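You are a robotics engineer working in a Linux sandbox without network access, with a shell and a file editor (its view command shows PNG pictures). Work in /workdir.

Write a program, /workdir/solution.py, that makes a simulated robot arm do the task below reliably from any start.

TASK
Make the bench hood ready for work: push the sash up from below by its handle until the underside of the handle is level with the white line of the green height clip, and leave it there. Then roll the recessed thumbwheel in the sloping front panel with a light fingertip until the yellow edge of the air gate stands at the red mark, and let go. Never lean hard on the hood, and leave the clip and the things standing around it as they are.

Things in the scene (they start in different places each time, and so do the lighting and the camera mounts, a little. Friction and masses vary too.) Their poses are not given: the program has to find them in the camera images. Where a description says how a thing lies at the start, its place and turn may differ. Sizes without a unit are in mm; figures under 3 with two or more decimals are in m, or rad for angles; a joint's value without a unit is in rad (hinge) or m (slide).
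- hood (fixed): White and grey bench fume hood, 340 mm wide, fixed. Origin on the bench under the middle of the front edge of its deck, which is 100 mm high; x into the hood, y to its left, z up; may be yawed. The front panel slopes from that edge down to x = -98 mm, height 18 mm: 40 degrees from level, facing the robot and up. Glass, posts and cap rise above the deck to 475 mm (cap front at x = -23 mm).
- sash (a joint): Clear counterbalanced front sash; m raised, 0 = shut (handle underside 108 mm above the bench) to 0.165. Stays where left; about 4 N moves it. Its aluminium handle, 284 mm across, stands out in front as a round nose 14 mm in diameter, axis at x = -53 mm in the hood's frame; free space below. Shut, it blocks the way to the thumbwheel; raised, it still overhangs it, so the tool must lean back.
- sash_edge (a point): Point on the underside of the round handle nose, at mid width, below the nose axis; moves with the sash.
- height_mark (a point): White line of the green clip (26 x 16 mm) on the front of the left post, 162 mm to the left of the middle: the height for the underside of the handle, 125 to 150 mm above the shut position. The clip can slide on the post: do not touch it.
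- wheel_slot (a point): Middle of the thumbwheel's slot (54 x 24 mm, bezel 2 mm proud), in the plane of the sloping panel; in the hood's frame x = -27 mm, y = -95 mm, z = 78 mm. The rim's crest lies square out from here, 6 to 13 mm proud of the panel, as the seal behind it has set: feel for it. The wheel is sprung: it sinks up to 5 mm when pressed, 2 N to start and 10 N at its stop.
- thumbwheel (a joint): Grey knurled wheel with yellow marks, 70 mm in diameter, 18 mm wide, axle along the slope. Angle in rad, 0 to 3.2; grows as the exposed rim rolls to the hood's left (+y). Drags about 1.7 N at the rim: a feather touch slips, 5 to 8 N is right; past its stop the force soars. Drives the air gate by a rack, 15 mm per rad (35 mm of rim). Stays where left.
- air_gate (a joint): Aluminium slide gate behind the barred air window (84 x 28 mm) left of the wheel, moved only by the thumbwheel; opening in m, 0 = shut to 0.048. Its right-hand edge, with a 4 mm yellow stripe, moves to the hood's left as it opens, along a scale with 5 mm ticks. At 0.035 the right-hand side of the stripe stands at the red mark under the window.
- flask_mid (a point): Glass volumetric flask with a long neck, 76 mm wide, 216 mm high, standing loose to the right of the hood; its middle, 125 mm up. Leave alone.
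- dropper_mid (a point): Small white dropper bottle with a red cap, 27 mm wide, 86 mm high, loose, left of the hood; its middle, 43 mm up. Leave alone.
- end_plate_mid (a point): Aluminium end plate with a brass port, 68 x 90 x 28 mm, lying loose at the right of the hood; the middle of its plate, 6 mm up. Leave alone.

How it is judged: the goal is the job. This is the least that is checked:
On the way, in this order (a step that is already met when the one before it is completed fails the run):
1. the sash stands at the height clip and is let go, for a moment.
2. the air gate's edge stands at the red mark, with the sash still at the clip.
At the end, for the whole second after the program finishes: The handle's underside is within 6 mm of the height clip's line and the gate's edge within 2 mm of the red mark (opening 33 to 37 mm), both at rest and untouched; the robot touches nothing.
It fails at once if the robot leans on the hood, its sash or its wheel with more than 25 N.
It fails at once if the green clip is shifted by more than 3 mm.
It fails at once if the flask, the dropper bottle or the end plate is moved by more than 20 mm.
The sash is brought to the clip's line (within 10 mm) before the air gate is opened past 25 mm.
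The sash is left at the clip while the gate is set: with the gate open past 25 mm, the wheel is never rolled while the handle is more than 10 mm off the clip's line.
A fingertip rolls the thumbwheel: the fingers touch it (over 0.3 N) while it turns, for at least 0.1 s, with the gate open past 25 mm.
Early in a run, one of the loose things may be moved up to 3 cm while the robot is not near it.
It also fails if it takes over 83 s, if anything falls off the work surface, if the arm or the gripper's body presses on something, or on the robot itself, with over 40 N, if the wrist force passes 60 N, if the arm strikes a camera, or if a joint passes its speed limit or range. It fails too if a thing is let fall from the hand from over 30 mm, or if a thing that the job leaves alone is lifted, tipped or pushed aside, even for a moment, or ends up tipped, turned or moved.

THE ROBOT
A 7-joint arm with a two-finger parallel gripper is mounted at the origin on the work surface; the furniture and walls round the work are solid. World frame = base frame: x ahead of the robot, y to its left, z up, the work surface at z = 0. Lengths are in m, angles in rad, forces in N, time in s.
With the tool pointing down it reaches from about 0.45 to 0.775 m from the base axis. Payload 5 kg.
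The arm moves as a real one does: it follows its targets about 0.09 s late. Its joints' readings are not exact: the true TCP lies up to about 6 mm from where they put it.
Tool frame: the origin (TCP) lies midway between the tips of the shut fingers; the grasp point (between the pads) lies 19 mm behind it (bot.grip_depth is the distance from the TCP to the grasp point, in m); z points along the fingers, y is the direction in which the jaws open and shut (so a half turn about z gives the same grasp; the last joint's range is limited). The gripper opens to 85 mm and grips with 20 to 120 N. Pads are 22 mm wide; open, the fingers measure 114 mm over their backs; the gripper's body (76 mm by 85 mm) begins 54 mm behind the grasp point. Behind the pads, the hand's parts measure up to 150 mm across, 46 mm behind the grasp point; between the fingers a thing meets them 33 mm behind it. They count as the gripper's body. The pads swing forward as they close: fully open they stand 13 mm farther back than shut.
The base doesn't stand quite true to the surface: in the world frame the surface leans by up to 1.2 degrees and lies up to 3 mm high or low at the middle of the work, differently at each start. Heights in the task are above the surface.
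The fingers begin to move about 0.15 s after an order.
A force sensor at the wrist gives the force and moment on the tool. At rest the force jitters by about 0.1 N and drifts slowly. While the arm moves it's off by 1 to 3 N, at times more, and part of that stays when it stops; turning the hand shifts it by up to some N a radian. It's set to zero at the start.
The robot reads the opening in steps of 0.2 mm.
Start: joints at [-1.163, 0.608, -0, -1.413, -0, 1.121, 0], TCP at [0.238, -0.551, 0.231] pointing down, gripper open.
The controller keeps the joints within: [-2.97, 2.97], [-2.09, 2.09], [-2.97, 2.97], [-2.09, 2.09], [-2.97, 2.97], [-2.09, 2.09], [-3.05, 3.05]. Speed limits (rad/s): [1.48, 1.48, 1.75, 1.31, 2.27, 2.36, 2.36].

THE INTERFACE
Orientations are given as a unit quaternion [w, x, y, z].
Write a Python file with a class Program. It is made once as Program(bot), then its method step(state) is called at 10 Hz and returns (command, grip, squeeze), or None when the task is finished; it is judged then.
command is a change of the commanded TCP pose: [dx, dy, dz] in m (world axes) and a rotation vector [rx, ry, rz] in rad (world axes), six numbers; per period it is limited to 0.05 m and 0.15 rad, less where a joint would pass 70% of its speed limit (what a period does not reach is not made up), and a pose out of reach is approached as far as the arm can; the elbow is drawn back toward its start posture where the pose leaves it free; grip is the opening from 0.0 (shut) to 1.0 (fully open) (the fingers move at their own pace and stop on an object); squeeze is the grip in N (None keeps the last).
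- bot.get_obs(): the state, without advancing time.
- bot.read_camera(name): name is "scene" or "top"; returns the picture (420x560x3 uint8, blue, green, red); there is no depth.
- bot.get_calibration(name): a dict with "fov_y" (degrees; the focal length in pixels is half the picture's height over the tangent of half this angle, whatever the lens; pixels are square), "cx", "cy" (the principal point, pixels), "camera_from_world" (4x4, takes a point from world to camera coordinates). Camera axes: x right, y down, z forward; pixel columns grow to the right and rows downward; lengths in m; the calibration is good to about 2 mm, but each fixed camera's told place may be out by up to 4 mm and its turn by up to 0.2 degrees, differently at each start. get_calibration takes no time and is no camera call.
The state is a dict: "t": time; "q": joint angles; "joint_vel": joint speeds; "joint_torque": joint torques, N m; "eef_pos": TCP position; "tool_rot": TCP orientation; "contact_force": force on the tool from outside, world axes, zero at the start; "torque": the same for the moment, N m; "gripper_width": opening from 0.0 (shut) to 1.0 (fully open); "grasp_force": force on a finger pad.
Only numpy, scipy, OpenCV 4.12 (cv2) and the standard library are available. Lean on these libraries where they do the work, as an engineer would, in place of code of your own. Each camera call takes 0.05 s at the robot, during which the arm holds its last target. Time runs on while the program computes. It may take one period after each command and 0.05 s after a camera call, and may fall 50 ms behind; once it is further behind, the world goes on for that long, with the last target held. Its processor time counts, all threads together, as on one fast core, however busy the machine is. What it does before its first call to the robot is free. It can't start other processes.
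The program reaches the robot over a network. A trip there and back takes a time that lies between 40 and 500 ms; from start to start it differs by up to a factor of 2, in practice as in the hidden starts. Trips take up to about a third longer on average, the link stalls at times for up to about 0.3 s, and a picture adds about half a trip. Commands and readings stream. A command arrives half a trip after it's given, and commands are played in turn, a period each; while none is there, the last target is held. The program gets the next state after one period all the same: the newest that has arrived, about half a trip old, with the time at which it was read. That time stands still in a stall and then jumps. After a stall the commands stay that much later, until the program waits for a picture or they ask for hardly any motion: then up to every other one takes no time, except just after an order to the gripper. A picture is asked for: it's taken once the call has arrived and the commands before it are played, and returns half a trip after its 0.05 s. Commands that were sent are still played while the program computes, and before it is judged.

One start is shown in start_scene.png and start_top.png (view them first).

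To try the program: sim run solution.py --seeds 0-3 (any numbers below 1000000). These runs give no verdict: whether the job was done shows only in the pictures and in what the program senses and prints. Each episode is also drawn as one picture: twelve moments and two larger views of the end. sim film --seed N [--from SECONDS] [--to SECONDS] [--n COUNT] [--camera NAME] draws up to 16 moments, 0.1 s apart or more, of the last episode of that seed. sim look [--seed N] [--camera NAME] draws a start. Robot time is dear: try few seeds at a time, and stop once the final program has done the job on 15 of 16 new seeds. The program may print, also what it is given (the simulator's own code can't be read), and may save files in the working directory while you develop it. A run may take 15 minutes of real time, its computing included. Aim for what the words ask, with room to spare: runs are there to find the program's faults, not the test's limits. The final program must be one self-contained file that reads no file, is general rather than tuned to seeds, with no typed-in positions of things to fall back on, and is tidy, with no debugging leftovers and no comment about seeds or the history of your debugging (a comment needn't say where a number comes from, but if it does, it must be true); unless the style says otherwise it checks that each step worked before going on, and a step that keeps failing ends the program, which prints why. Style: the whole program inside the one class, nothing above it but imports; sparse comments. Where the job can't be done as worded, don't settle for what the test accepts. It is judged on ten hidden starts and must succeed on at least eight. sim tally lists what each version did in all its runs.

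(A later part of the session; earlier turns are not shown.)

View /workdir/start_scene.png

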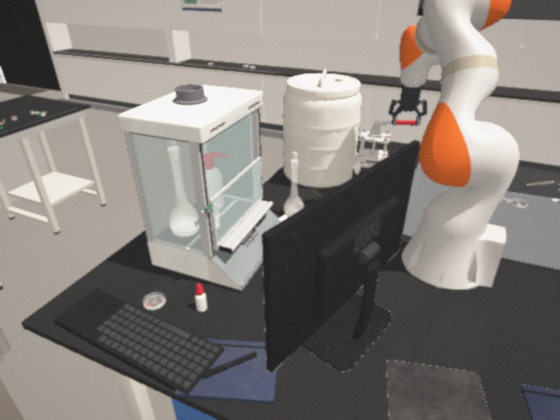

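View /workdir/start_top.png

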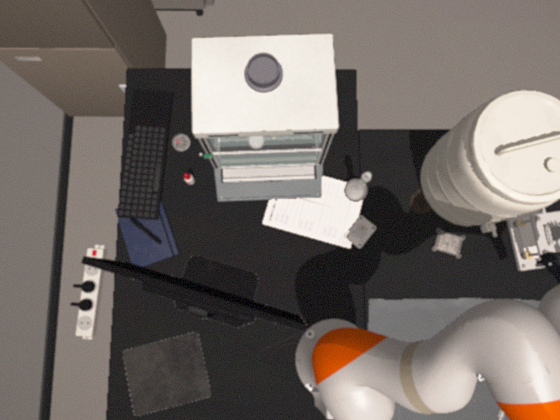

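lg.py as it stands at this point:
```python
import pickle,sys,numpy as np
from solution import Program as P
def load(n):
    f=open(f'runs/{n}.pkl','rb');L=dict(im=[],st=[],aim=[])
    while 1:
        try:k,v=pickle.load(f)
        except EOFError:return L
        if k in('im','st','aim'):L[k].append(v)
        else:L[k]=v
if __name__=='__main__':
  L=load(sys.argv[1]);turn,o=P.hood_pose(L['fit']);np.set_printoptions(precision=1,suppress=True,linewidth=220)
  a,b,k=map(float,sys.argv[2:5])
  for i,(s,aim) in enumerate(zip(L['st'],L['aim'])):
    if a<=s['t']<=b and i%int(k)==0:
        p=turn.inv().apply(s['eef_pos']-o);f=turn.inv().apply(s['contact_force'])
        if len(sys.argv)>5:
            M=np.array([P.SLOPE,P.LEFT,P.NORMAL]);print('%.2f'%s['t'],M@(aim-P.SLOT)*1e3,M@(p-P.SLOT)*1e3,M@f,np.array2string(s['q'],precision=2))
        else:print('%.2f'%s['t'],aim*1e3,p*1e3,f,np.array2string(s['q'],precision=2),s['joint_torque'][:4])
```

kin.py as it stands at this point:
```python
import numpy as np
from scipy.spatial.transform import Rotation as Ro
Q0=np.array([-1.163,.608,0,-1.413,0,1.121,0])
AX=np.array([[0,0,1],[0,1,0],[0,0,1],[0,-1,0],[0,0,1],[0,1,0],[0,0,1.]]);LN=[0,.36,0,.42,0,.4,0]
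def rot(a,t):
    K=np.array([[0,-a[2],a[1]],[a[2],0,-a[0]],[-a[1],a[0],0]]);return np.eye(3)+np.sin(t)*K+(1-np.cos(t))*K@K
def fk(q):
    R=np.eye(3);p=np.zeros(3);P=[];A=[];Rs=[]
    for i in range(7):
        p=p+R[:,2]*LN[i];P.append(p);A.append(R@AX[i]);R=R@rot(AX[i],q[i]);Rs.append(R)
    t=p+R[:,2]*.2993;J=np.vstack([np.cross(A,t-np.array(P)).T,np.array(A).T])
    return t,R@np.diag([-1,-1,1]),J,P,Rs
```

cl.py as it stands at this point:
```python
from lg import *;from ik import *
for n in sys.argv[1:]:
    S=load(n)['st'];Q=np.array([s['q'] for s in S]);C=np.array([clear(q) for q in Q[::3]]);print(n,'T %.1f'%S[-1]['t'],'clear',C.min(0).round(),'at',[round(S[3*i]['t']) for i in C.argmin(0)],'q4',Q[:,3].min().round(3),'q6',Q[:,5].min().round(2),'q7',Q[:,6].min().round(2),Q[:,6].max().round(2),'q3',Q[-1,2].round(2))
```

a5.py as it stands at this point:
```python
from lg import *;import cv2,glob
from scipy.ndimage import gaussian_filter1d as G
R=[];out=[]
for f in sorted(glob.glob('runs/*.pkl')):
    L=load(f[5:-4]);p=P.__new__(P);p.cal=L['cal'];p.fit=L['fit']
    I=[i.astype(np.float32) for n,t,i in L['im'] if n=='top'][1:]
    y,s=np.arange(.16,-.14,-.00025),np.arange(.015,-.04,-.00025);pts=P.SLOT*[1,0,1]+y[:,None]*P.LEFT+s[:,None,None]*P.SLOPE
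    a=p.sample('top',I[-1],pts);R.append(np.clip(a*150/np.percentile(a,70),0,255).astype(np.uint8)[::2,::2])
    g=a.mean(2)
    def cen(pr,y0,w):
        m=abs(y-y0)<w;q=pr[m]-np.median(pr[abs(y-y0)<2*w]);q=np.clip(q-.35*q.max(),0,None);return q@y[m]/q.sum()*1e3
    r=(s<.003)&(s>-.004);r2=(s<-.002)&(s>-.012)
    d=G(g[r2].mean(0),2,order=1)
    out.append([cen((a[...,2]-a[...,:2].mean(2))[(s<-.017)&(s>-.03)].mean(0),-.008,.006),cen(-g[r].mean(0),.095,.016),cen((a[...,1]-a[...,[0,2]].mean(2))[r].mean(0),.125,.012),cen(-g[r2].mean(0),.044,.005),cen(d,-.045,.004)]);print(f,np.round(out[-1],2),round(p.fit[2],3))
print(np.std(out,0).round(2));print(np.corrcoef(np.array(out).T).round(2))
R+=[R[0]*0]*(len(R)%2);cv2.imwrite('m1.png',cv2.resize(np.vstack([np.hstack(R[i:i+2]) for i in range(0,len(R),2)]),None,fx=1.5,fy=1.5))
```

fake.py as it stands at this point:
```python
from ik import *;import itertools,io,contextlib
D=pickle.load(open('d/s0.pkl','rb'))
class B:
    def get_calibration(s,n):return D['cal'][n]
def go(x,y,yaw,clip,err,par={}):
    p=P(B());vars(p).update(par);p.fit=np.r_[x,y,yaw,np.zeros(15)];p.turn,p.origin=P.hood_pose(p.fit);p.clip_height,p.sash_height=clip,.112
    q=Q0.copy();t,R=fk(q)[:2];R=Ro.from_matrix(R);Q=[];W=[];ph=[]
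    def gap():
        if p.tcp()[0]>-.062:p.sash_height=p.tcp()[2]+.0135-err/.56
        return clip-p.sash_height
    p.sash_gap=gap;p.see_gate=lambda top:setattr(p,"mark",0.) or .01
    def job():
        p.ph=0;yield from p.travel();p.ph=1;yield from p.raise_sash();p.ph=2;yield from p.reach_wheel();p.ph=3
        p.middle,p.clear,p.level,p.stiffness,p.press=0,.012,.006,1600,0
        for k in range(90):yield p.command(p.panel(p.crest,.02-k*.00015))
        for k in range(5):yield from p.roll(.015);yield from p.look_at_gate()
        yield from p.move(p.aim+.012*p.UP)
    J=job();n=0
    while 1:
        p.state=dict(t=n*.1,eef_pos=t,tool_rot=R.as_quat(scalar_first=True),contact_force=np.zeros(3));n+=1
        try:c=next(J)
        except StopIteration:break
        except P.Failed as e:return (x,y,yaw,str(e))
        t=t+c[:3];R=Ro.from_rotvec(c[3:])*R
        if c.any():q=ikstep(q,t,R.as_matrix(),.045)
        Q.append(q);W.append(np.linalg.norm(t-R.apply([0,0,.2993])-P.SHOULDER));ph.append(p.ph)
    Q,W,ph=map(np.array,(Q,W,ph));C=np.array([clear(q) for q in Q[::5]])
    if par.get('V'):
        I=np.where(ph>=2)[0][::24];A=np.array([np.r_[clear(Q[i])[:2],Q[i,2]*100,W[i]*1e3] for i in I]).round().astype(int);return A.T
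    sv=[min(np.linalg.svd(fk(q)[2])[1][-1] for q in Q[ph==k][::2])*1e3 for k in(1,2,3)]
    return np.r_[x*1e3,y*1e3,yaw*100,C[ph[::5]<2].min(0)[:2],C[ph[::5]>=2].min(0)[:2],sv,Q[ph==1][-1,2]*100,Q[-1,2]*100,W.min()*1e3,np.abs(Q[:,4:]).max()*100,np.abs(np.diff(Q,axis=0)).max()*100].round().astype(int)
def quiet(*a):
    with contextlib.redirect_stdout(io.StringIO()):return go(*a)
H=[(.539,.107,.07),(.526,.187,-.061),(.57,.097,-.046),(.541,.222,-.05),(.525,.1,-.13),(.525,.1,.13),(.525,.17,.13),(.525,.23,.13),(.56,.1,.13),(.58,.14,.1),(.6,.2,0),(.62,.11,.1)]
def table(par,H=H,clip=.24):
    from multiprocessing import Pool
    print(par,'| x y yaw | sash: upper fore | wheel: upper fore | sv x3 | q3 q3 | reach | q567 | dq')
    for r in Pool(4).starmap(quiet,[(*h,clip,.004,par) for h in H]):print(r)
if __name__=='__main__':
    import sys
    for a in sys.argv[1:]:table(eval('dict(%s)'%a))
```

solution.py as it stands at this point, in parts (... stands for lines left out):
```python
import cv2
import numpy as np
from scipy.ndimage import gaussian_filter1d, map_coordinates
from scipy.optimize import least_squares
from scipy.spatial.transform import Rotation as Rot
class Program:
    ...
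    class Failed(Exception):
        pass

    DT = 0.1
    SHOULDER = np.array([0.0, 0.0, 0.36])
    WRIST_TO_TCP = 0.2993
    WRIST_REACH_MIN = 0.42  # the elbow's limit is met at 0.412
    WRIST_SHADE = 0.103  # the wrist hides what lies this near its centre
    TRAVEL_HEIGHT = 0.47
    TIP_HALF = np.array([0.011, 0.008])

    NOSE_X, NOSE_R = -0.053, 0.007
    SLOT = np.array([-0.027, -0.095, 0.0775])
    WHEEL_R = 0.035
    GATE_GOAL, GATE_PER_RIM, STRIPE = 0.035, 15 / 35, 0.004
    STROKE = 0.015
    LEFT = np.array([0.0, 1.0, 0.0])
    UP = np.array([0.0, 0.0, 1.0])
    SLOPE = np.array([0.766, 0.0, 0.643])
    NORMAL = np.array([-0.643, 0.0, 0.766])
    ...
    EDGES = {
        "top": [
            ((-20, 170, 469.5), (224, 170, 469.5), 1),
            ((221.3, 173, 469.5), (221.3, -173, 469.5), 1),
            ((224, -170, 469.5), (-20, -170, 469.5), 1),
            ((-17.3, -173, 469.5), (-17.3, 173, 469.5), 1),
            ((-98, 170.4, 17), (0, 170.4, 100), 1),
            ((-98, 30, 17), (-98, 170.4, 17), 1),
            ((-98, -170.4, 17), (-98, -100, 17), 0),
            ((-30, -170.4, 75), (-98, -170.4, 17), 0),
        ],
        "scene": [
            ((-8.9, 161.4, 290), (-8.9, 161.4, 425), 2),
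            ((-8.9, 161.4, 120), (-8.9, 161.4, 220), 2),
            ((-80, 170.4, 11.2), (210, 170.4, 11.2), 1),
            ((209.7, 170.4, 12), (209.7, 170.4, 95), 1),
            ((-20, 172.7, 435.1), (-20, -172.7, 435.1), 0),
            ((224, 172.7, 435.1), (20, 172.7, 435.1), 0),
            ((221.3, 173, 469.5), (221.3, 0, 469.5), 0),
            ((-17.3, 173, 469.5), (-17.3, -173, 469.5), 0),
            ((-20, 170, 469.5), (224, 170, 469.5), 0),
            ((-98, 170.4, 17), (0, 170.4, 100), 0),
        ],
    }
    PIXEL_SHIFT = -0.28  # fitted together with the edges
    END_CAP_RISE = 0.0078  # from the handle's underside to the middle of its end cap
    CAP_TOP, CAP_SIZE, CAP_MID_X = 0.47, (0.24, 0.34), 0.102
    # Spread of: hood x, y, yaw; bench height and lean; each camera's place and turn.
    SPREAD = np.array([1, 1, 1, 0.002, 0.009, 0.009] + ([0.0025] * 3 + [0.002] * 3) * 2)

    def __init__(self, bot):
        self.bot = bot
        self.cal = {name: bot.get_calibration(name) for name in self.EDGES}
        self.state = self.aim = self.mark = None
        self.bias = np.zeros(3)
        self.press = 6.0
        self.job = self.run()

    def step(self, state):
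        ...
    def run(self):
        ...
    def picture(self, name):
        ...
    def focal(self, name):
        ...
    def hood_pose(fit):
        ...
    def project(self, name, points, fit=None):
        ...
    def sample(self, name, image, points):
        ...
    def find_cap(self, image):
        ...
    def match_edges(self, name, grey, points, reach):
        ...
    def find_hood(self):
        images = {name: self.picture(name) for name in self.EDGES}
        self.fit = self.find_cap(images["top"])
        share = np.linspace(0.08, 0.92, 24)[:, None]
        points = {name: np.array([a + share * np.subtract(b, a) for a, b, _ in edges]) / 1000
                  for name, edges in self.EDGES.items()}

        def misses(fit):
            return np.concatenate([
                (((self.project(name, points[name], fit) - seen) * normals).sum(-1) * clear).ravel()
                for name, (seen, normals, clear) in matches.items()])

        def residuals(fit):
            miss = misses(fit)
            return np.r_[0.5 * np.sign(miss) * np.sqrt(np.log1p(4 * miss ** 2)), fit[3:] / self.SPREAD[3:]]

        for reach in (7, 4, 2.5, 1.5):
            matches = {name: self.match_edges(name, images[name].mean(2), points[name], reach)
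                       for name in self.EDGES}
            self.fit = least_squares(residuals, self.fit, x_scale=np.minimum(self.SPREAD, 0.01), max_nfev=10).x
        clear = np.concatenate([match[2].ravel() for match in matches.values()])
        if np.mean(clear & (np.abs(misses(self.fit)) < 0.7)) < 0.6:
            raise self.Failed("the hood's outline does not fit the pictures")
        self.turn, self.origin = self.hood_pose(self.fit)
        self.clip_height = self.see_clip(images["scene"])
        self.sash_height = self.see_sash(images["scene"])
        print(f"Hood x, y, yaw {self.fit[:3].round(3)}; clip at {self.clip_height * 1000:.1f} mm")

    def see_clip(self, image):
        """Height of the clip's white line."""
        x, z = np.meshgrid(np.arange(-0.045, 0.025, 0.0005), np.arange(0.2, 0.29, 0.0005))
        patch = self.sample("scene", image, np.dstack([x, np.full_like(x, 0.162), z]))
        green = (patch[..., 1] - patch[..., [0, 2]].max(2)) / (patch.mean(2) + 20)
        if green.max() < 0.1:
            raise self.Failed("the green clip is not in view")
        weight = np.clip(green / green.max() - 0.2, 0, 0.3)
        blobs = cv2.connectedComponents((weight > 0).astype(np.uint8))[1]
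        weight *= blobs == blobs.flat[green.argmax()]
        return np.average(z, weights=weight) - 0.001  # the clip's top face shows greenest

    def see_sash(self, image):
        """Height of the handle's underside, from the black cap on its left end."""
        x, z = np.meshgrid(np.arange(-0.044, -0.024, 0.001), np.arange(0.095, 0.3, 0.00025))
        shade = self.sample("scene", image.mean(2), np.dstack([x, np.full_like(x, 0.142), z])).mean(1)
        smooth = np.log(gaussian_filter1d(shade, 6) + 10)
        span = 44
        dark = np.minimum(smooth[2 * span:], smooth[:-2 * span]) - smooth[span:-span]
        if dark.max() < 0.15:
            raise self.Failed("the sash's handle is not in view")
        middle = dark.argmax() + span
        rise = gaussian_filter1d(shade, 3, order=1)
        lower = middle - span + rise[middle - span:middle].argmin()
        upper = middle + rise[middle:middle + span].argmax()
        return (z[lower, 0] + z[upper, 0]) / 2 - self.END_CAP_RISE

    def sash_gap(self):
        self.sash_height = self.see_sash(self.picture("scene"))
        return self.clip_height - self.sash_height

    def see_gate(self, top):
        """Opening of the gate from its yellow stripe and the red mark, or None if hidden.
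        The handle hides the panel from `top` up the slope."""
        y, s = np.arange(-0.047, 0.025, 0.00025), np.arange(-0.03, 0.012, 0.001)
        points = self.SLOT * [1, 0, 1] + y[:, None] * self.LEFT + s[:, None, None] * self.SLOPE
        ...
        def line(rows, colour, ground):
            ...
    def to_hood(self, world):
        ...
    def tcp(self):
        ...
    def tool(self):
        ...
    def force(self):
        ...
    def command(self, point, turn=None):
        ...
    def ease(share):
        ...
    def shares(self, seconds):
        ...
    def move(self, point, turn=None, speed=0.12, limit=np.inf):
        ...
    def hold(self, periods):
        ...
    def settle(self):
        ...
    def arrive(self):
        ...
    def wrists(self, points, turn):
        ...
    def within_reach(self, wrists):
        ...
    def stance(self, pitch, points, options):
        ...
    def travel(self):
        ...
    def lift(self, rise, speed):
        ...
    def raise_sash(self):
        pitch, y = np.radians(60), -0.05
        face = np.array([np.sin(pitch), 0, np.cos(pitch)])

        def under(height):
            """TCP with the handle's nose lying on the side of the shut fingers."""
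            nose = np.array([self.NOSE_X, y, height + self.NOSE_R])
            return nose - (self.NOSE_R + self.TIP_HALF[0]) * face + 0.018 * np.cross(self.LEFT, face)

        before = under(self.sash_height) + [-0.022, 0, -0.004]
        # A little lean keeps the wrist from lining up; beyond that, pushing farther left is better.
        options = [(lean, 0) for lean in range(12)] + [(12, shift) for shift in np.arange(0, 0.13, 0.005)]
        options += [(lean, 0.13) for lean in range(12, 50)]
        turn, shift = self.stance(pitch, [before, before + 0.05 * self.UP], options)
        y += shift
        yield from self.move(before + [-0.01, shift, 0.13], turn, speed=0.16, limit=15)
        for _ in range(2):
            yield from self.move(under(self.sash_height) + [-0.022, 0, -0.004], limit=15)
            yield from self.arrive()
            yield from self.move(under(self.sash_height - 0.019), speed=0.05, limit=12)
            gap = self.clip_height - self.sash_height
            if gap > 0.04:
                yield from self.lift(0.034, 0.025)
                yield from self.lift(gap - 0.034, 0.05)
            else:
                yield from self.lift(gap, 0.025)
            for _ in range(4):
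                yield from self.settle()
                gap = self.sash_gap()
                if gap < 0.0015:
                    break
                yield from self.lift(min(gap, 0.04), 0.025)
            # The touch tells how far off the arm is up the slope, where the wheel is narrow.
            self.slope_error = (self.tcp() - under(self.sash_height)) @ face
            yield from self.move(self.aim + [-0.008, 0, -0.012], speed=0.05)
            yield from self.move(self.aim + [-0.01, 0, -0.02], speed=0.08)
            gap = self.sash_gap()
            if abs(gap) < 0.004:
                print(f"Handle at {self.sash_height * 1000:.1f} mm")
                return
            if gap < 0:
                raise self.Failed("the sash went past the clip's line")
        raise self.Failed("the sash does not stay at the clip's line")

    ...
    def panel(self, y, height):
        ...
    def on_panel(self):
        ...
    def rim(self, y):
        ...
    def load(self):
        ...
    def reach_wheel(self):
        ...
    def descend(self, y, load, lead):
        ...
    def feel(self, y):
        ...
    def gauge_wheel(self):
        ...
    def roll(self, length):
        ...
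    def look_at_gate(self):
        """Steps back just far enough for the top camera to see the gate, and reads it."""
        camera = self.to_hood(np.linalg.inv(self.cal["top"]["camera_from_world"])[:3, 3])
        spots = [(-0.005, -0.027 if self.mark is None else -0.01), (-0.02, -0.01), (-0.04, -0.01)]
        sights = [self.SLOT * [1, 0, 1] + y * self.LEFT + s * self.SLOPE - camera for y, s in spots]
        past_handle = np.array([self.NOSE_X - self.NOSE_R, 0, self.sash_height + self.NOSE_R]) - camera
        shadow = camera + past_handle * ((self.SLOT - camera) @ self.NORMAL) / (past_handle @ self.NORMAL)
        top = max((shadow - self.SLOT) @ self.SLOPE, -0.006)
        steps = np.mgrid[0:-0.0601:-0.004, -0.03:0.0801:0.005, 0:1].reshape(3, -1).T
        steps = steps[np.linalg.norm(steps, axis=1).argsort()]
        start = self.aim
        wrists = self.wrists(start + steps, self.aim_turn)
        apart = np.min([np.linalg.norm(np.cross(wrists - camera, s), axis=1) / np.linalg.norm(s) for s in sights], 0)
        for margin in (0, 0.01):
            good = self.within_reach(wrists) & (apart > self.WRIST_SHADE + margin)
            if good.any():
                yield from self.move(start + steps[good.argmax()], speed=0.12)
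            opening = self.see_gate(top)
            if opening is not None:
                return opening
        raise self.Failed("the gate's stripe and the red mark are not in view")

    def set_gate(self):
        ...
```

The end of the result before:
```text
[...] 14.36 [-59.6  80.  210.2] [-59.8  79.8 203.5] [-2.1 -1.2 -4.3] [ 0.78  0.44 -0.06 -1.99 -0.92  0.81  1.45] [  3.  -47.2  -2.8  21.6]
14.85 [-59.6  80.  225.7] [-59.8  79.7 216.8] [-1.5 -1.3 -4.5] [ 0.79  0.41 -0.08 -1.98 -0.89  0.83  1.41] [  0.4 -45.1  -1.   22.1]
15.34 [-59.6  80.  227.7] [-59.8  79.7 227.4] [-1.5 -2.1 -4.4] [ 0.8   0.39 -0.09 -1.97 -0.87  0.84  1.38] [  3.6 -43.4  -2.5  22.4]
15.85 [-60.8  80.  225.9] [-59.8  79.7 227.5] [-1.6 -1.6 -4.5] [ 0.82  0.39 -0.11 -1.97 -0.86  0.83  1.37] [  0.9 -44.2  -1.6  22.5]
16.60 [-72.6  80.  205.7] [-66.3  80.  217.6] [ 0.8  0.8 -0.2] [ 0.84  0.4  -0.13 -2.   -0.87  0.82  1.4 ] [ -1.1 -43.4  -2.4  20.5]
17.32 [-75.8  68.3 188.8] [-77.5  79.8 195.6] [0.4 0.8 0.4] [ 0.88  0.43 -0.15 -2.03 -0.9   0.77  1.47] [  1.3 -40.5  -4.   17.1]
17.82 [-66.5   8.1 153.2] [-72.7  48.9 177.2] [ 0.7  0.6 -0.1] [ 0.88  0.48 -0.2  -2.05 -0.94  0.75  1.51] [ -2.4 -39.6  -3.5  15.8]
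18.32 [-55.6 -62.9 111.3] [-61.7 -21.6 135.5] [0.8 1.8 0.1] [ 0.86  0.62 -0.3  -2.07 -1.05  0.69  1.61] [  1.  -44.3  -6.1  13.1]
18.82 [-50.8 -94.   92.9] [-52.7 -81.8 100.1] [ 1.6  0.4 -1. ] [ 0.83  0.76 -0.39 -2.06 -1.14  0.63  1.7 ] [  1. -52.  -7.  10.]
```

```bash
cd /workdir; cat > a6.py <<'E'
from lg import *;import cv2
L=load(178911);p=P.__new__(P);p.cal=L['cal'];p.fit=L['fit'];print(p.fit[:6])
I=[i for n,t,i in L['im'] if n=='top'][1:];u,v=p.project('top',np.array([-.035,-.02,.07])).astype(int)
cv2.imwrite('m1.png',np.hstack([cv2.resize(i[v-40:v+50,u-70:u+60],None,fx=7,fy=7,interpolation=2) for i in I]))
E
python3 a6.py
```

View /workdir/m1.png

```text
[ 5.39283306e-01  1.06801349e-01  6.95467385e-02 -8.62058565e-04
 -7.70706832e-03 -2.49825934e-04]
```

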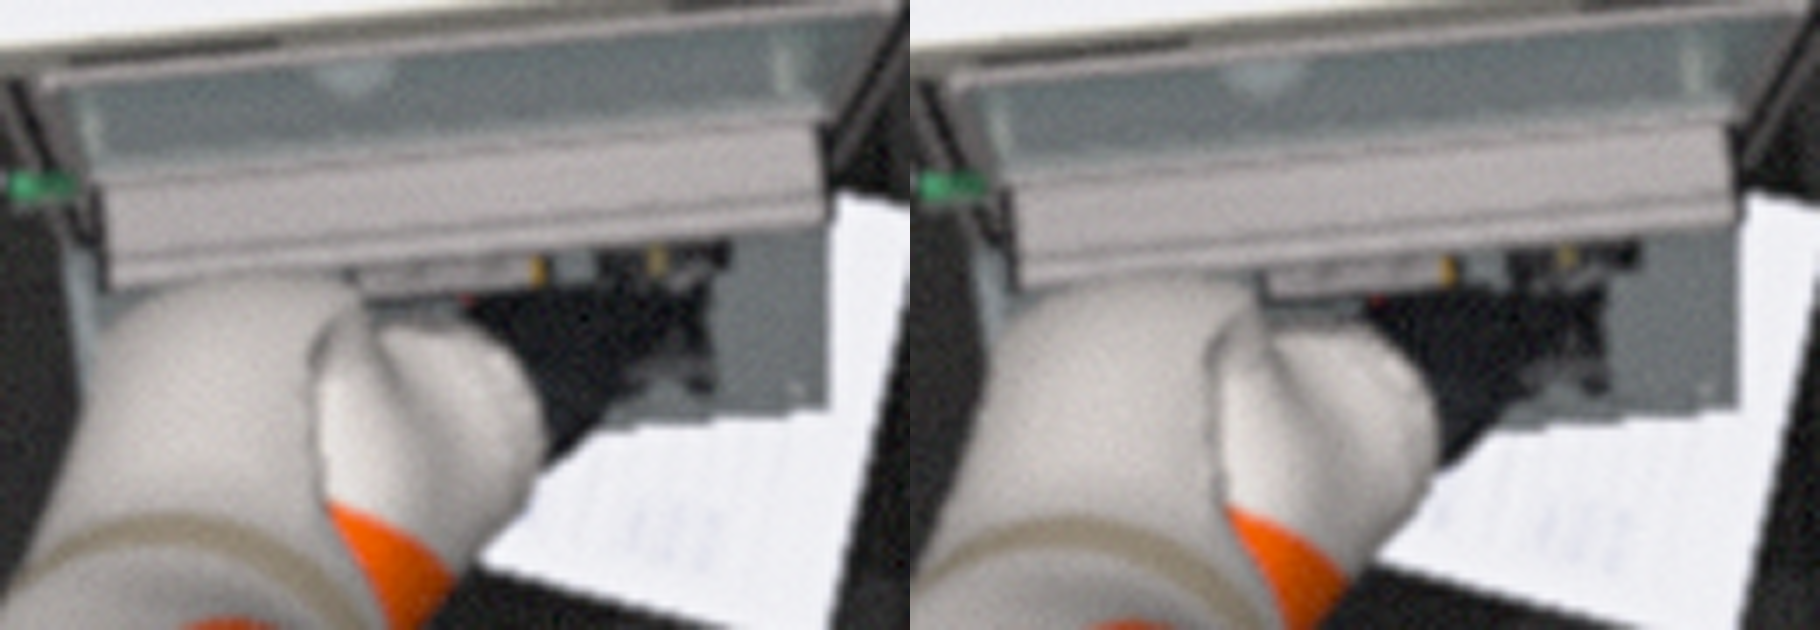

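```bash
cd /workdir; python3 - <<'E'
s=open('solution.py').read()
def rep(a,b):
    global s
    assert s.count(a)==1,a
    s=s.replace(a,b)
rep("    WRIST_SHADE = 0.103  # the wrist hides what lies this near its centre\n","    # Balls that cover the hand and wrist in a picture: distance behind the TCP, radius.\n    HAND = ((0.08, 0.045), (0.11, 0.045), (0.14, 0.045), (0.17, 0.05), (0.21, 0.058), (WRIST_TO_TCP, 0.103))\n")
rep('''        start = self.aim
        wrists = self.wrists(start + steps, self.aim_turn)
        apart = np.min([np.linalg.norm(np.cross(wrists - camera, s), axis=1) / np.linalg.norm(s) for s in sights], 0)
        for margin in (0, 0.01):
            good = self.within_reach(wrists) & (apart > self.WRIST_SHADE + margin)
            if good.any():
                yield from self.move(start + steps[good.argmax()], speed=0.12)
''','''        places, back = self.aim + steps, self.aim_turn.apply([0, 0, -1])
        apart = np.min([np.linalg.norm(np.cross(places + behind * back - camera, sight), axis=1)
                        / np.linalg.norm(sight) - radius for sight in sights for behind, radius in self.HAND], 0)
        for margin in (0, 0.006, 0.012):
            good = self.within_reach(self.wrists(places, self.aim_turn)) & (apart > margin)
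            if good.any():
                yield from self.move(places[good.argmax()], speed=0.12)
''')
open('solution.py','w').write(s)
E
cat > a7.py <<'E'
from lg import *;import cv2;from kin import Ro
L=load(178911);p=P.__new__(P);p.cal=L['cal'];p.fit=L['fit'];turn,o=P.hood_pose(p.fit);cam=np.linalg.inv(p.cal['top']['camera_from_world'])[:3,3]
t,im=[(t,i) for n,t,i in L['im'] if n=='top'][1];s=[s for s in L['st'] if s['t']>t+.3][0];z=Ro.from_quat(s['tool_rot'],scalar_first=True).apply([0,0,1])
y,sl=np.meshgrid(np.arange(.16,-.16,-.0003),np.arange(.02,-.1,-.0003));pts=P.SLOT*[1,0,1]+y[...,None]*P.LEFT+sl[...,None]*P.SLOPE
a=np.clip(p.sample('top',im,pts)*1.4,0,255).astype(np.uint8);d=turn.apply(pts.reshape(-1,3))+o-cam;d/=np.linalg.norm(d,axis=1,keepdims=True)
D=np.min([np.linalg.norm(np.cross(s['eef_pos']-b*z-cam,d),axis=1)-r for b,r in P.HAND],0).reshape(y.shape);a[abs(D)<.00015]=(0,255,0);cv2.imwrite('m1.png',a)
E
python3 a7.py; OMP_NUM_THREADS=1 python3 fake.py ""
```

View /workdir/m1.png

```text
{} | x y yaw | sash: upper fore | wheel: upper fore | sv x3 | q3 q3 | reach | q567 | dq
[539 107   7  98  94  80  75 161 154 145 -17 -74 418 190  17]
[526 187  -6 103  88  98  82 137 170 167 -17 -64 421 194  14]
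[570  97  -5 103 135  81  95 111 126 122 -18 -83 418 187  15]
[541 222  -5 103  98 102  89 128 146 142 -19 -70 421 190  13]
[525 100 -13 103 107  84  96 144 187 182 -15 -56 420 197  17]
[525 100  13  90  76  75  61 165 167 156 -19 -57 418 191  17]
[525 170  13 102  67  92  44 147 155 150 -16 -74 418 191  16]
[525 230  13 105  66 103  58 121 144 140 -17 -79 419 190  15]
[560 100  13  96 105  77  65 156 118 106 -19 -86 418 186  16]
[580 140  10 102 122  83  80  96  94  93 -19 -82 419 183  14]
[600 200   0 100 152 103 183  79 100 105 -23 -34 421 178  13]
[620 110  10  99 166 139 207  54  96 126 -23  41 418 177  14]
```

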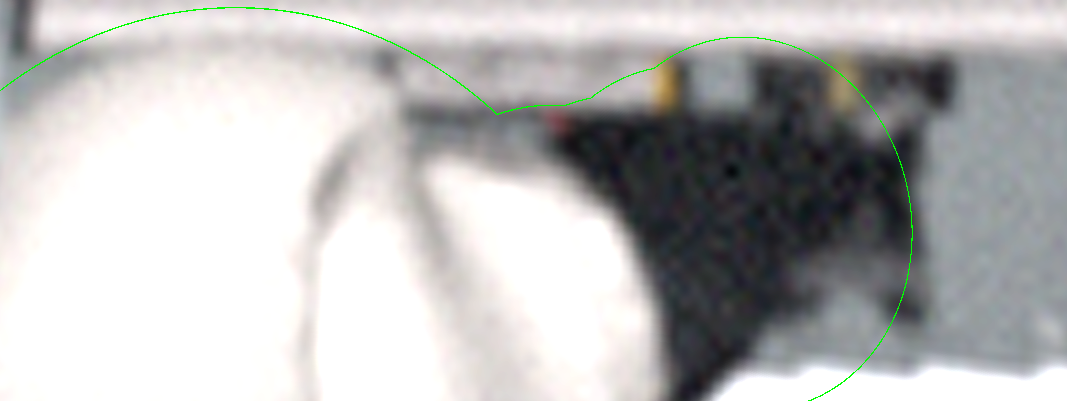

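```bash
cd /workdir; sed -i 's/HAND = .*/HAND = ((0.09, 0.028), (0.115, 0.034), (0.14, 0.04), (0.17, 0.043), (0.21, 0.05), (WRIST_TO_TCP, 0.101))/' solution.py; OMP_NUM_THREADS=1 python3 fake.py ""; cat solution.py wrap.txt | sed 's/def see_gate(s):/def see_gate(s,top):/; s/_P.see_gate(s)/_P.see_gate(s,top)/' > dev.py; sim run dev.py --seeds 107-107; python3 cl.py 178911
```

```text
{} | x y yaw | sash: upper fore | wheel: upper fore | sv x3 | q3 q3 | reach | q567 | dq
[539 107   7  98  94  80  86 161 154 145 -17 -74 418 190  17]
[526 187  -6 103  88  98  88 137 170 167 -17 -62 421 194  14]
[570  97  -5 103 135  81 114 111 126 122 -18 -83 418 187  15]
[541 222  -5 103  98 102  90 128 146 142 -19 -70 421 190  13]
[525 100 -13 103 107  84 110 144 187 182 -15 -56 420 197  17]
[525 100  13  90  76  75  83 165 167 156 -19 -60 418 191  17]
[525 170  13 102  67  92  63 147 155 150 -16 -74 418 191  16]
[525 230  13 105  66 103  62 121 144 140 -17 -77 420 190  15]
[560 100  13  96 105  77  95 156 118 106 -19 -82 418 186  16]
[580 140  10 102 122  83 111  96  94  93 -19 -81 419 183  14]
[600 200   0 100 152 103 183  79 100 105 -23 -35 421 178  13]
[620 110  10  99 166 139 207  54  96 126 -23  41 418 177  14]
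seed 107: ran (55.74 s, 0.16 s of it while the program computed)
  peaks (forces smoothed over 0.04 s; joint_speed as a share of its limit): {'wrist_N': 6.4, 'joint_speed': 0.64}
  printed:
    log 178911
    Hood x, y, yaw [0.539 0.107 0.07 ]; clip at 239.5 mm
    Handle at 239.7 mm
      wheel 29.9 slope 2.5 middle 1.2 top 12.9 level 9.3 k 2033 crest -6.0
      see 30.3 open 1.97 mark -8.36 at [-22.  12.  12.]
      roll 12.8 (gate 5.51) F 4.5..6.1 mean 5.1
      see 34.3 open 7.11 mark -8.36 at [-10.   2.  12.]
      roll 12.9 (gate 5.55) F 4.3..5.7 mean 5.0
      see 38.0 open 12.27 mark -8.36 at [-10.   2.  12.]
      roll 13.1 (gate 5.60) F 4.3..5.5 mean 4.9
      see 41.8 open 17.35 mark -8.36 at [-10.   2.  12.]
      roll 13.3 (gate 5.71) F 4.0..4.8 mean 4.3
      see 45.6 open 22.84 mark -8.36 at [-10.   2.  12.]
      roll 13.6 (gate 5.84) F 4.2..5.3 mean 4.7
      see 49.4 open 28.57 mark -8.36 at [-10.   2.  12.]
      roll 14.1 (gate 6.05) F 4.3..5.6 mean 4.8
      see 53.3 open 34.29 mark -8.36 at [-10.   2.  12.]
    Gate at 34.8 mm
    Done
seed 107 drawn, picture: /workdir/pics/film_40_107.png
1 run
178911 T 54.3 clear [ 81.  90. 102.] at [30, 9, 8] q4 -2.073 q6 0.47 q7 -0.02 1.88 q3 -0.58
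```

```bash
cd /workdir; sim run solution.py --seeds 200-207 | grep -v -e drawn -e printed
```

```text
seed 200: ran (50.61 s, 0.22 s of it while the program computed)
  peaks (forces smoothed over 0.04 s; joint_speed as a share of its limit): {'wrist_N': 8.63, 'joint_speed': 0.46}
    Hood x, y, yaw [ 0.642  0.166 -0.097]; clip at 241.3 mm
    Handle at 241.1 mm
    Gate at 34.9 mm
    Done
seed 201: ran (54.22 s, 0.18 s of it while the program computed)
  peaks (forces smoothed over 0.04 s; joint_speed as a share of its limit): {'wrist_N': 9.52, 'joint_speed': 0.57}
    Hood x, y, yaw [0.588 0.144 0.024]; clip at 236.3 mm
    Handle at 236.5 mm
    Gate at 34.9 mm
    Done
seed 202: ran (43.48 s, 0.32 s of it while the program computed)
  peaks (forces smoothed over 0.04 s; joint_speed as a share of its limit): {'wrist_N': 9.23, 'joint_speed': 0.7}
    Hood x, y, yaw [0.635 0.115 0.055]; clip at 242.1 mm
    Handle at 242.1 mm
    Gate at 34.7 mm
    Done
seed 203: ran (46.96 s, 0.17 s of it while the program computed)
  peaks (forces smoothed over 0.04 s; joint_speed as a share of its limit): {'wrist_N': 8.16, 'joint_speed': 0.53}
    Hood x, y, yaw [ 0.58   0.189 -0.082]; clip at 231.4 mm
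    Handle at 231.2 mm
    Gate at 35.0 mm
    Done
seed 204: ran (51.86 s, 0.2 s of it while the program computed)
  peaks (forces smoothed over 0.04 s; joint_speed as a share of its limit): {'wrist_N': 5.98, 'joint_speed': 0.65}
    Hood x, y, yaw [ 0.546  0.099 -0.083]; clip at 235.6 mm
    Handle at 236.1 mm
    Gate at 35.0 mm
    Done
seed 205: ran (50.52 s, 0.11 s of it while the program computed)
  peaks (forces smoothed over 0.04 s; joint_speed as a share of its limit): {'wrist_N': 8.57, 'joint_speed': 0.53}
    Hood x, y, yaw [ 0.632  0.119 -0.092]; clip at 236.8 mm
    Handle at 236.8 mm
    Gate at 35.0 mm
    Done
seed 206: ran (56.39 s, 0.28 s of it while the program computed)
  peaks (forces smoothed over 0.04 s; joint_speed as a share of its limit): {'wrist_N': 7.87, 'joint_speed': 0.64}
    Hood x, y, yaw [ 0.56   0.136 -0.056]; clip at 243.7 mm
    Handle at 243.7 mm
    Gate at 34.7 mm
    Done
seed 207: ran (2.2 s, 0.34 s of it while the program computed)
  peaks (forces smoothed over 0.04 s; joint_speed as a share of its limit): {'wrist_N': 0.03, 'joint_speed': 0.0}
    Stopped: the sash's handle is not in view
8 run
```

```bash
cd /workdir; mkdir -p e; sed 's#/workdir/d/#/workdir/e/#g' probe.py > probe2.py; sim run probe2.py --seeds 207-207 | tail -2; cat > a8.py <<'E'
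import pickle,glob,cv2,numpy as np
from solution import Program as P
from scipy.ndimage import gaussian_filter1d
class B:
    def __init__(s,d):s.d=d
    def get_calibration(s,n):return s.d['cal'][n]
    def read_camera(s,n):return s.d['im'][n][0]
d=pickle.load(open(glob.glob('e/*.pkl')[0],'rb'));p=P(B(d))
try:p.find_hood()
except P.Failed as e:print(e)
print(p.fit[:6].round(4),p.clip_height);im=d['im']['scene'][0]
x,z=np.meshgrid(np.arange(.02,-.09,-.00025),np.arange(.3,.08,-.00025));a=p.sample('scene',im,np.dstack([x,x*0+.142,z]))
for c in(-.044,-.024):a[:,int((.02-c)/.00025)]=(0,0,255)
cv2.imwrite('m1.png',np.hstack([cv2.resize(im[90:310,110:330],None,fx=4,fy=4,interpolation=2),a[:880]]))
E
python3 a8.py
```

View /workdir/m1.png

```text
    0.129880411623982 1.05
1 run
the sash's handle is not in view
[ 0.5118  0.1356  0.0242  0.0014 -0.0006  0.0117] 0.24870776375321285
```

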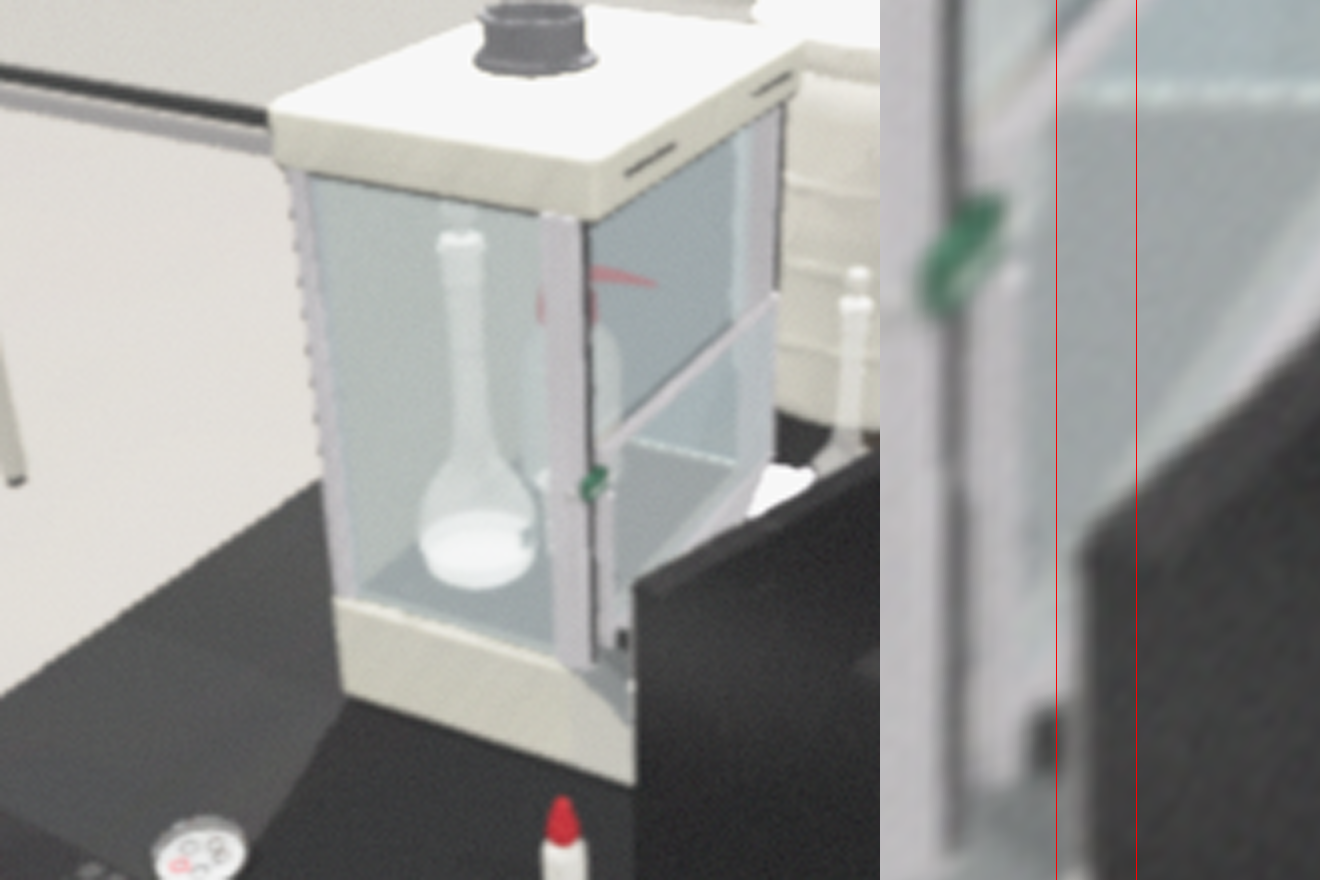

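```bash
cd /workdir; python3 - <<'E'
s=open('solution.py').read()
def rep(a,b):
    global s
    assert s.count(a)==1,a
    s=s.replace(a,b)
rep('''        self.sash_height = self.see_sash(images["scene"])\n''','')
rep("return np.average(z, weights=weight) - 0.001  # the clip's top face shows greenest","return np.average(z, weights=weight) + self.LINE_RISE")
rep("    END_CAP_RISE =","    LINE_RISE = 0.001  # from the middle of the clip's green to its white line\n    END_CAP_RISE =")
rep("    NOSE_X, NOSE_R = -0.053, 0.007","    NOSE_X, NOSE_R, SASH_SHUT = -0.053, 0.007, 0.108")
rep("        self.press = 6.0\n","        self.press = 6.0\n        self.sash_height = self.SASH_SHUT\n")
rep('''"""Height of the handle's underside, from the black cap on its left end."""
        x, z = np.meshgrid(np.arange(-0.044, -0.024, 0.001), np.arange(0.095, 0.3, 0.00025))''','''"""Height of the raised handle's underside, from the black cap on its left end,
        or None if that is hidden."""
        x, z = np.meshgrid(np.arange(-0.04, -0.024, 0.001), self.clip_height + np.arange(-0.06, 0.04, 0.00025))''')
rep('''        if dark.max() < 0.15:
            raise self.Failed("the sash's handle is not in view")
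''','''        if dark.max() < 0.3:
            return None
''')
rep('''    def sash_gap(self):
        self.sash_height = self.see_sash(self.picture("scene"))
        return self.clip_height - self.sash_height
''','''    def sash_gap(self, if_hidden=None):
        height = self.see_sash(self.picture("scene"))
        if height is None:
            if if_hidden is None:
                raise self.Failed("the sash's handle is not in view")
            return if_hidden
        self.sash_height = height
        return self.clip_height - height
''')
rep('''            if gap > 0.04:
                yield from self.lift(0.034, 0.025)
                yield from self.lift(gap - 0.034, 0.05)
            else:
                yield from self.lift(gap, 0.025)
            for _ in range(4):
                yield from self.settle()
                gap = self.sash_gap()
''','''            if gap > 0.06:
                yield from self.lift(0.045, 0.025)
                yield from self.lift(gap - 0.045, 0.05)
            else:
                yield from self.lift(gap, 0.025)
            # Still short of the line, the handle may be hidden: then it first rises a little more.
            for if_hidden in (0.014, None, None, None):
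                yield from self.settle()
                gap = self.sash_gap(if_hidden)
''')
open('solution.py','w').write(s)
E
cat > a9.py <<'E'
from lg import *;import glob
for f in sorted(glob.glob('runs/*.pkl')):
    L=load(f[5:-4]);p=P.__new__(P);p.cal=L['cal'];p.fit=L['fit'];I=[i.astype(np.float32) for n,t,i in L['im'] if n=='scene'];p.clip_height=p.see_clip(I[0])
    print(f,round(p.clip_height*1e3,1),[(lambda h:h and round(float(h)*1e3,1))(p.see_sash(i)) for i in I])
E
python3 a9.py; sed -i 's/    def gap():/    def gap(h=None):/; s/^H=\[.*/H=[(.512,.136,.024),(.505,.1,0),(.505,.17,-.1),(.505,.23,0),(.505,.17,.1)]/' fake.py; OMP_NUM_THREADS=1 python3 fake.py ""; cat solution.py wrap.txt | sed 's/def see_gate(s):/def see_gate(s,top):/; s/_P.see_gate(s)/_P.see_gate(s,top)/' > dev.py; sim run dev.py --seeds 207-207; python3 cl.py 129880
```

```text
runs/145103.pkl 238.7 [None, 213.9, 236.6, 236.5, 236.5]
runs/145906.pkl 253.5 [None, 220.0, 251.8, 251.7, 251.8]
runs/158309.pkl 244.2 [None, 207.5, 242.3, 242.3, 242.3]
runs/165246.pkl 243.0 [None, 241.7, None]
runs/167005.pkl 249.5 [None, 221.7, 247.5, 247.7]
runs/168906.pkl 255.8 [None, 219.0, 253.6, 253.6, 253.6]
runs/172431.pkl 250.1 [None, 223.1, 247.5, 247.5]
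runs/174636.pkl 247.0 [None, 212.8, 245.3, 245.3, 245.4]
runs/175998.pkl 250.9 [None, 226.1, 248.7, 248.7, 248.7]
runs/178839.pkl 250.0 [None, 219.4, 246.9, 246.9]
runs/178911.pkl 241.5 [None, 214.7, 239.9, 239.9, 239.9]
{} | x y yaw | sash: upper fore | wheel: upper fore | sv x3 | q3 q3 | reach | q567 | dq
[512 136   2 100  73  87  80 158 184 177 -15 -58 418 195  18]
[505 100   0  96  78  80  85 153 193 185 -16 -55 418 196  18]
[505 170 -10 103  76  97  83 147 193 189 -15 -52 419 200  16]
[505 230   0 105  60 105  64 139 176 172 -16 -59 420 196  15]
[505 170  10 100  52  92  62 158 182 175 -16 -59 421 194  18]
seed 207: stopped at 7.47 s: the arm or the gripper's body pressed on something with over 40 N (arm wrist2 on monitor_1_c0) (7.47 s, 0.11 s of it while the program computed)
  peaks (forces smoothed over 0.04 s; joint_speed as a share of its limit): {'wrist_N': 3.22, 'joint_speed': 0.69}
  printed:
    log 129880
    Hood x, y, yaw [0.512 0.136 0.024]; clip at 250.7 mm
seed 207 drawn, picture: /workdir/pics/film_50_207.png
1 run
129880 T 7.3 clear [144.  90.  90.] at [7, 7, 7] q4 -2.049 q6 0.93 q7 -0.05 1.59 q3 0.34
```

```bash
cd /workdir; python3 - <<'E'
s=open('solution.py').read()
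def rep(a,b):
    global s
    assert s.count(a)==1,a
    s=s.replace(a,b)
a=s.index("        before = under(self.sash_height) +");b=s.index("            gap = self.clip_height - self.sash_height\n            if gap > 0.06")
s=s[:a]+'''        # A little lean keeps the wrist from lining up; beyond that, pushing farther left is better.
        options = [(lean, 0) for lean in range(12)] + [(12, shift) for shift in np.arange(0, self.SH, 0.005)]
        options += [(lean, self.SH) for lean in range(12, 50)]
        turn, shift = self.stance(pitch, [under(height) for height in (0.09, 0.12, 0.15)], options)
        y += shift
        # The tip passes in front of the nose by pitching about the wrist, which has little room behind.
        ahead = np.array([-0.022, 0, -0.004])
        steep = Rot.from_rotvec(ahead[0] / turn.apply([0, 0, self.WRIST_TO_TCP])[2] * self.LEFT) * turn
        yield from self.move(under(self.sash_height + 0.13) + ahead, steep, speed=0.16, limit=15)
        for _ in range(2):
            yield from self.move(under(self.sash_height) + ahead, steep, limit=15)
            yield from self.arrive()
            yield from self.move(under(self.sash_height - 0.019), turn, speed=0.04, limit=12)
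'''+s[b:]
rep("self.aim + [-0.01, 0, -0.02], speed=0.08","self.aim + [-0.004, 0, -0.025], speed=0.08")
rep("    DT = 0.1\n","    DT = 0.1\n    SH, SP = 0.13, 60\n");rep("np.radians(60)","np.radians(self.SP)")
open('solution.py','w').write(s)
s=open('fake.py').read()
s=s.replace("Q[::5]","Q[::2]").replace("ph[::5]","ph[::2]").replace(".min(0)[:2]",".min(0)").replace("upper fore","upper fore wrist")
import re
s=re.sub(r"\nH=\[.*","\nH=[(.512,.136,.024),(.539,.107,.07),(.505,.1,0),(.505,.17,-.1),(.505,.23,0),(.505,.17,.1),(.525,.23,.13),(.541,.222,-.05),(.56,.1,.13),(.58,.14,.1),(.6,.2,0),(.62,.11,.1),(.62,.2,-.12),(.66,.19,-.15),(.69,.1,0),(.69,.23,-.1)]",s)
open('fake.py','w').write(s)
E
OMP_NUM_THREADS=1 python3 fake.py "" "SH=.07" "SH=.07,SP=62"
```

```text
{} | x y yaw | sash: upper fore wrist | wheel: upper fore wrist | sv x3 | q3 q3 | reach | q567 | dq
[512 136   2 104  81  99  87  78  98 139 183 177 -17 -58 418 193  15]
[539 107   7 102 103 124  80  84 124 132 154 145 -19 -75 418 188  14]
[505 100   0 100  85  99  80  79  98 164 193 185 -17 -55 418 193  16]
[505 170 -10 106  85 105  97  83 105 135 185 189 -18 -52 420 196  14]
[505 230   0 108  72  93 105  64  93 124 175 172 -19 -59 421 193  13]
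[505 170  10 106  62  78  92  61  77 137 181 175 -17 -59 418 192  15]
[525 230  13 108  81 107 103  62 107  98 144 140 -21 -77 418 188  13]
[541 222  -5 105 107 139 102  89 140 110 147 143 -23 -70 421 187  12]
[560 100  13 102 114 141  77  82 141 113 117 106 -20 -90 418 186  13]
[580 140  10 102 129 181  83 108 183  58 109 112 -30 -81 418 178  11]
[600 200   0 100 160 219 103 187 221 110 124 151 -34 -35 419 156   9]
[620 110  10 105 205 266 145 229 270 115 116 168 -25  41 419 156  13]
[620 200 -12  97 163 229 113 197 228 123 131 136 -35 -12 426 156   9]
[660 190 -15  92 190 259 111 221 268 144 146 149 -30  -7 460 156   8]
[690 100   0 113 256 307 139 270 337 151 152 189  -6  27 481 156   9]
[690 230 -10  85 202 250 103 232 288 161 166 166 -26  -5 501 156   7]
{'SH': 0.07} | x y yaw | sash: upper fore wrist | wheel: upper fore wrist | sv x3 | q3 q3 | reach | q567 | dq
[512 136   2  97  92 108  87  80 108 168 184 177 -19 -58 418 191  15]
[539 107   7  95 115 137  80  88 141 157 156 144 -20 -72 418 188  15]
[505 100   0  92  95 112  79  82 116 172 194 185 -20 -55 418 192  15]
[505 170 -10 104  87 106  97  81 107 147 192 189 -18 -52 421 195  14]
[505 230   0 108  72  93 105  64  93 124 175 172 -19 -59 421 193  13]
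[505 170  10  98  73  86  92  62  86 167 182 175 -19 -58 418 190  15]
[525 230  13 108  81 107 103  62 107  98 144 140 -21 -77 418 188  13]
[541 222  -5 105 107 139 102  89 140 110 147 143 -23 -70 421 187  12]
[560 100  13  95 128 156  79 130 159 141 121 107 -21 -52 418 186  14]
[580 140  10 101 132 182  83 109 183  62 103 104 -28 -81 418 180  11]
[600 200   0 100 160 219 103 187 221 110 124 151 -34 -35 419 156   9]
[620 110  10 105 205 266 145 229 270 115 116 168 -25  41 419 156  13]
[620 200 -12  97 163 229 113 197 228 123 131 136 -35 -12 426 156   9]
[660 190 -15  92 190 259 111 221 268 144 146 149 -30  -7 460 156   8]
[690 100   0 113 256 307 139 270 337 151 152 189  -6  27 481 156   9]
[690 230 -10  85 202 250 103 232 288 161 166 166 -26  -5 501 156   7]
{'SH': 0.07, 'SP': 62} | x y yaw | sash: upper fore wrist | wheel: upper fore wrist | sv x3 | q3 q3 | reach | q567 | dq
[512 136   2 100 100 117  87  80 116 161 184 177 -17 -58 418 184  15]
[539 107   7  99 122 146  80  89 146 150 155 144 -19 -72 418 180  14]
[505 100   0  96 103 119  79  82 122 174 193 185 -18 -55 418 186  15]
[505 170 -10 107  95 116  97  81 116 139 190 189 -16 -52 420 188  14]
[505 230   0 109  82 104 105  64 104 125 175 172 -18 -59 420 184  13]
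[505 170  10 101  81  96  92  62  95 159 182 175 -17 -59 418 184  15]
[525 230  13 108  91 120 103  61 119 102 145 141 -21 -77 419 175  12]
[541 222  -5 106 117 150 102  86 150 114 148 144 -22 -70 422 176  11]
[560 100  13  99 135 164  78 124 165 133 120 105 -21 -63 418 178  13]
[580 140  10 102 143 198  83 108 197  74 120 126 -30 -81 418 156  10]
[600 200   0 104 175 230 103 187 230 126 130 152 -24 -35 423 156   9]
[620 110  10 126 235 286 151 246 286 125 125 177   4  41 427 156  10]
[620 200 -12  99 175 237 113 202 238 134 134 138 -28 -12 426 156   8]
[660 190 -15  94 201 259 111 227 275 153 149 150 -25  -7 460 156   8]
[690 100   0 115 262 307 139 274 343 165 164 189  -4  27 489 156   8]
[690 230 -10  87 211 250 103 238 298 170 168 168 -21  -6 501 156   7]
```

```bash
cd /workdir; sed -i '/^    SH, SP = /d; s/self\.SH/0.07/g; s/np.radians(self.SP)/np.radians(62)/' solution.py; sed -n '/def raise_sash/,/# ---- thumb/p' solution.py; cat solution.py wrap.txt | sed 's/def see_gate(s):/def see_gate(s,top):/; s/_P.see_gate(s)/_P.see_gate(s,top)/' > dev.py; sim run dev.py --seeds 207-207; sim run dev.py --seeds 107-107 | grep -v -e roll -e see; python3 cl.py 129880 178911; python3 lg.py 129880 7 19 6
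```

```text
    def raise_sash(self):
        pitch, y = np.radians(62), -0.05
        face = np.array([np.sin(pitch), 0, np.cos(pitch)])

        def under(height):
            """TCP with the handle's nose lying on the side of the shut fingers."""
            nose = np.array([self.NOSE_X, y, height + self.NOSE_R])
            return nose - (self.NOSE_R + self.TIP_HALF[0]) * face + 0.018 * np.cross(self.LEFT, face)

        # A little lean keeps the wrist from lining up; beyond that, pushing farther left is better.
        options = [(lean, 0) for lean in range(12)] + [(12, shift) for shift in np.arange(0, 0.07, 0.005)]
        options += [(lean, 0.07) for lean in range(12, 50)]
        turn, shift = self.stance(pitch, [under(height) for height in (0.09, 0.12, 0.15)], options)
        y += shift
        # The tip passes in front of the nose by pitching about the wrist, which has little room behind.
        ahead = np.array([-0.022, 0, -0.004])
        steep = Rot.from_rotvec(ahead[0] / turn.apply([0, 0, self.WRIST_TO_TCP])[2] * self.LEFT) * turn
        yield from self.move(under(self.sash_height + 0.13) + ahead, steep, speed=0.16, limit=15)
        for _ in range(2):
            yield from self.move(under(self.sash_height) + ahead, steep, limit=15)
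            yield from self.arrive()
            yield from self.move(under(self.sash_height - 0.019), turn, speed=0.04, limit=12)
            gap = self.clip_height - self.sash_height
            if gap > 0.06:
                yield from self.lift(0.045, 0.025)
                yield from self.lift(gap - 0.045, 0.05)
            else:
                yield from self.lift(gap, 0.025)
            # Still short of the line, the handle may be hidden: then it first rises a little more.
            for if_hidden in (0.014, None, None, None):
                yield from self.settle()
                gap = self.sash_gap(if_hidden)
                if gap < 0.0015:
                    break
                yield from self.lift(min(gap, 0.04), 0.025)
            # The touch tells how far off the arm is up the slope, where the wheel is narrow.
            self.slope_error = (self.tcp() - under(self.sash_height)) @ face
            yield from self.move(self.aim + [-0.008, 0, -0.012], speed=0.05)
            yield from self.move(self.aim + [-0.004, 0, -0.025], speed=0.08)
            gap = self.sash_gap()
            if abs(gap) < 0.004:
                print(f"Handle at {self.sash_height * 1000:.1f} mm")
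                return
            if gap < 0:
                raise self.Failed("the sash went past the clip's line")
        raise self.Failed("the sash does not stay at the clip's line")

    # ---- thumbwheel ----
seed 207: stopped at 0.00 s: the program stopped with an error, or used up its computing time (0.0 s)
  peaks (forces smoothed over 0.04 s; joint_speed as a share of its limit): {'wrist_N': 0.0, 'joint_speed': 0.0}
  printed:
    Traceback (most recent call last):
      File "/workdir/dev.py", line 301
        arm = self.wrists(way, way_turn) - self.to_hood(0.07OULDER)
                                                           ^
    SyntaxError: invalid decimal literal
1 run
  peaks (forces smoothed over 0.04 s; joint_speed as a share of its limit): {'wrist_N': 0.0, 'joint_speed': 0.0}
  printed:
    Traceback (most recent call last):
      File "/workdir/dev.py", line 301
        arm = self.wrists(way, way_turn) - self.to_hood(0.07OULDER)
                                                           ^
    SyntaxError: invalid decimal literal
1 run
Traceback (most recent call last):
  File "/workdir/cl.py", line 1, in <module>
    from lg import *;from ik import *
    ^^^^^^^^^^^^^^^^
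  File "/workdir/lg.py", line 2, in <module>
    from solution import Program as P
  File "/workdir/solution.py", line 301
    arm = self.wrists(way, way_turn) - self.to_hood(0.07OULDER)
                                                       ^
SyntaxError: invalid decimal literal
Traceback (most recent call last):
  File "/workdir/lg.py", line 2, in <module>
    from solution import Program as P
  File "/workdir/solution.py", line 301
    arm = self.wrists(way, way_turn) - self.to_hood(0.07OULDER)
                                                       ^
SyntaxError: invalid decimal literal
```

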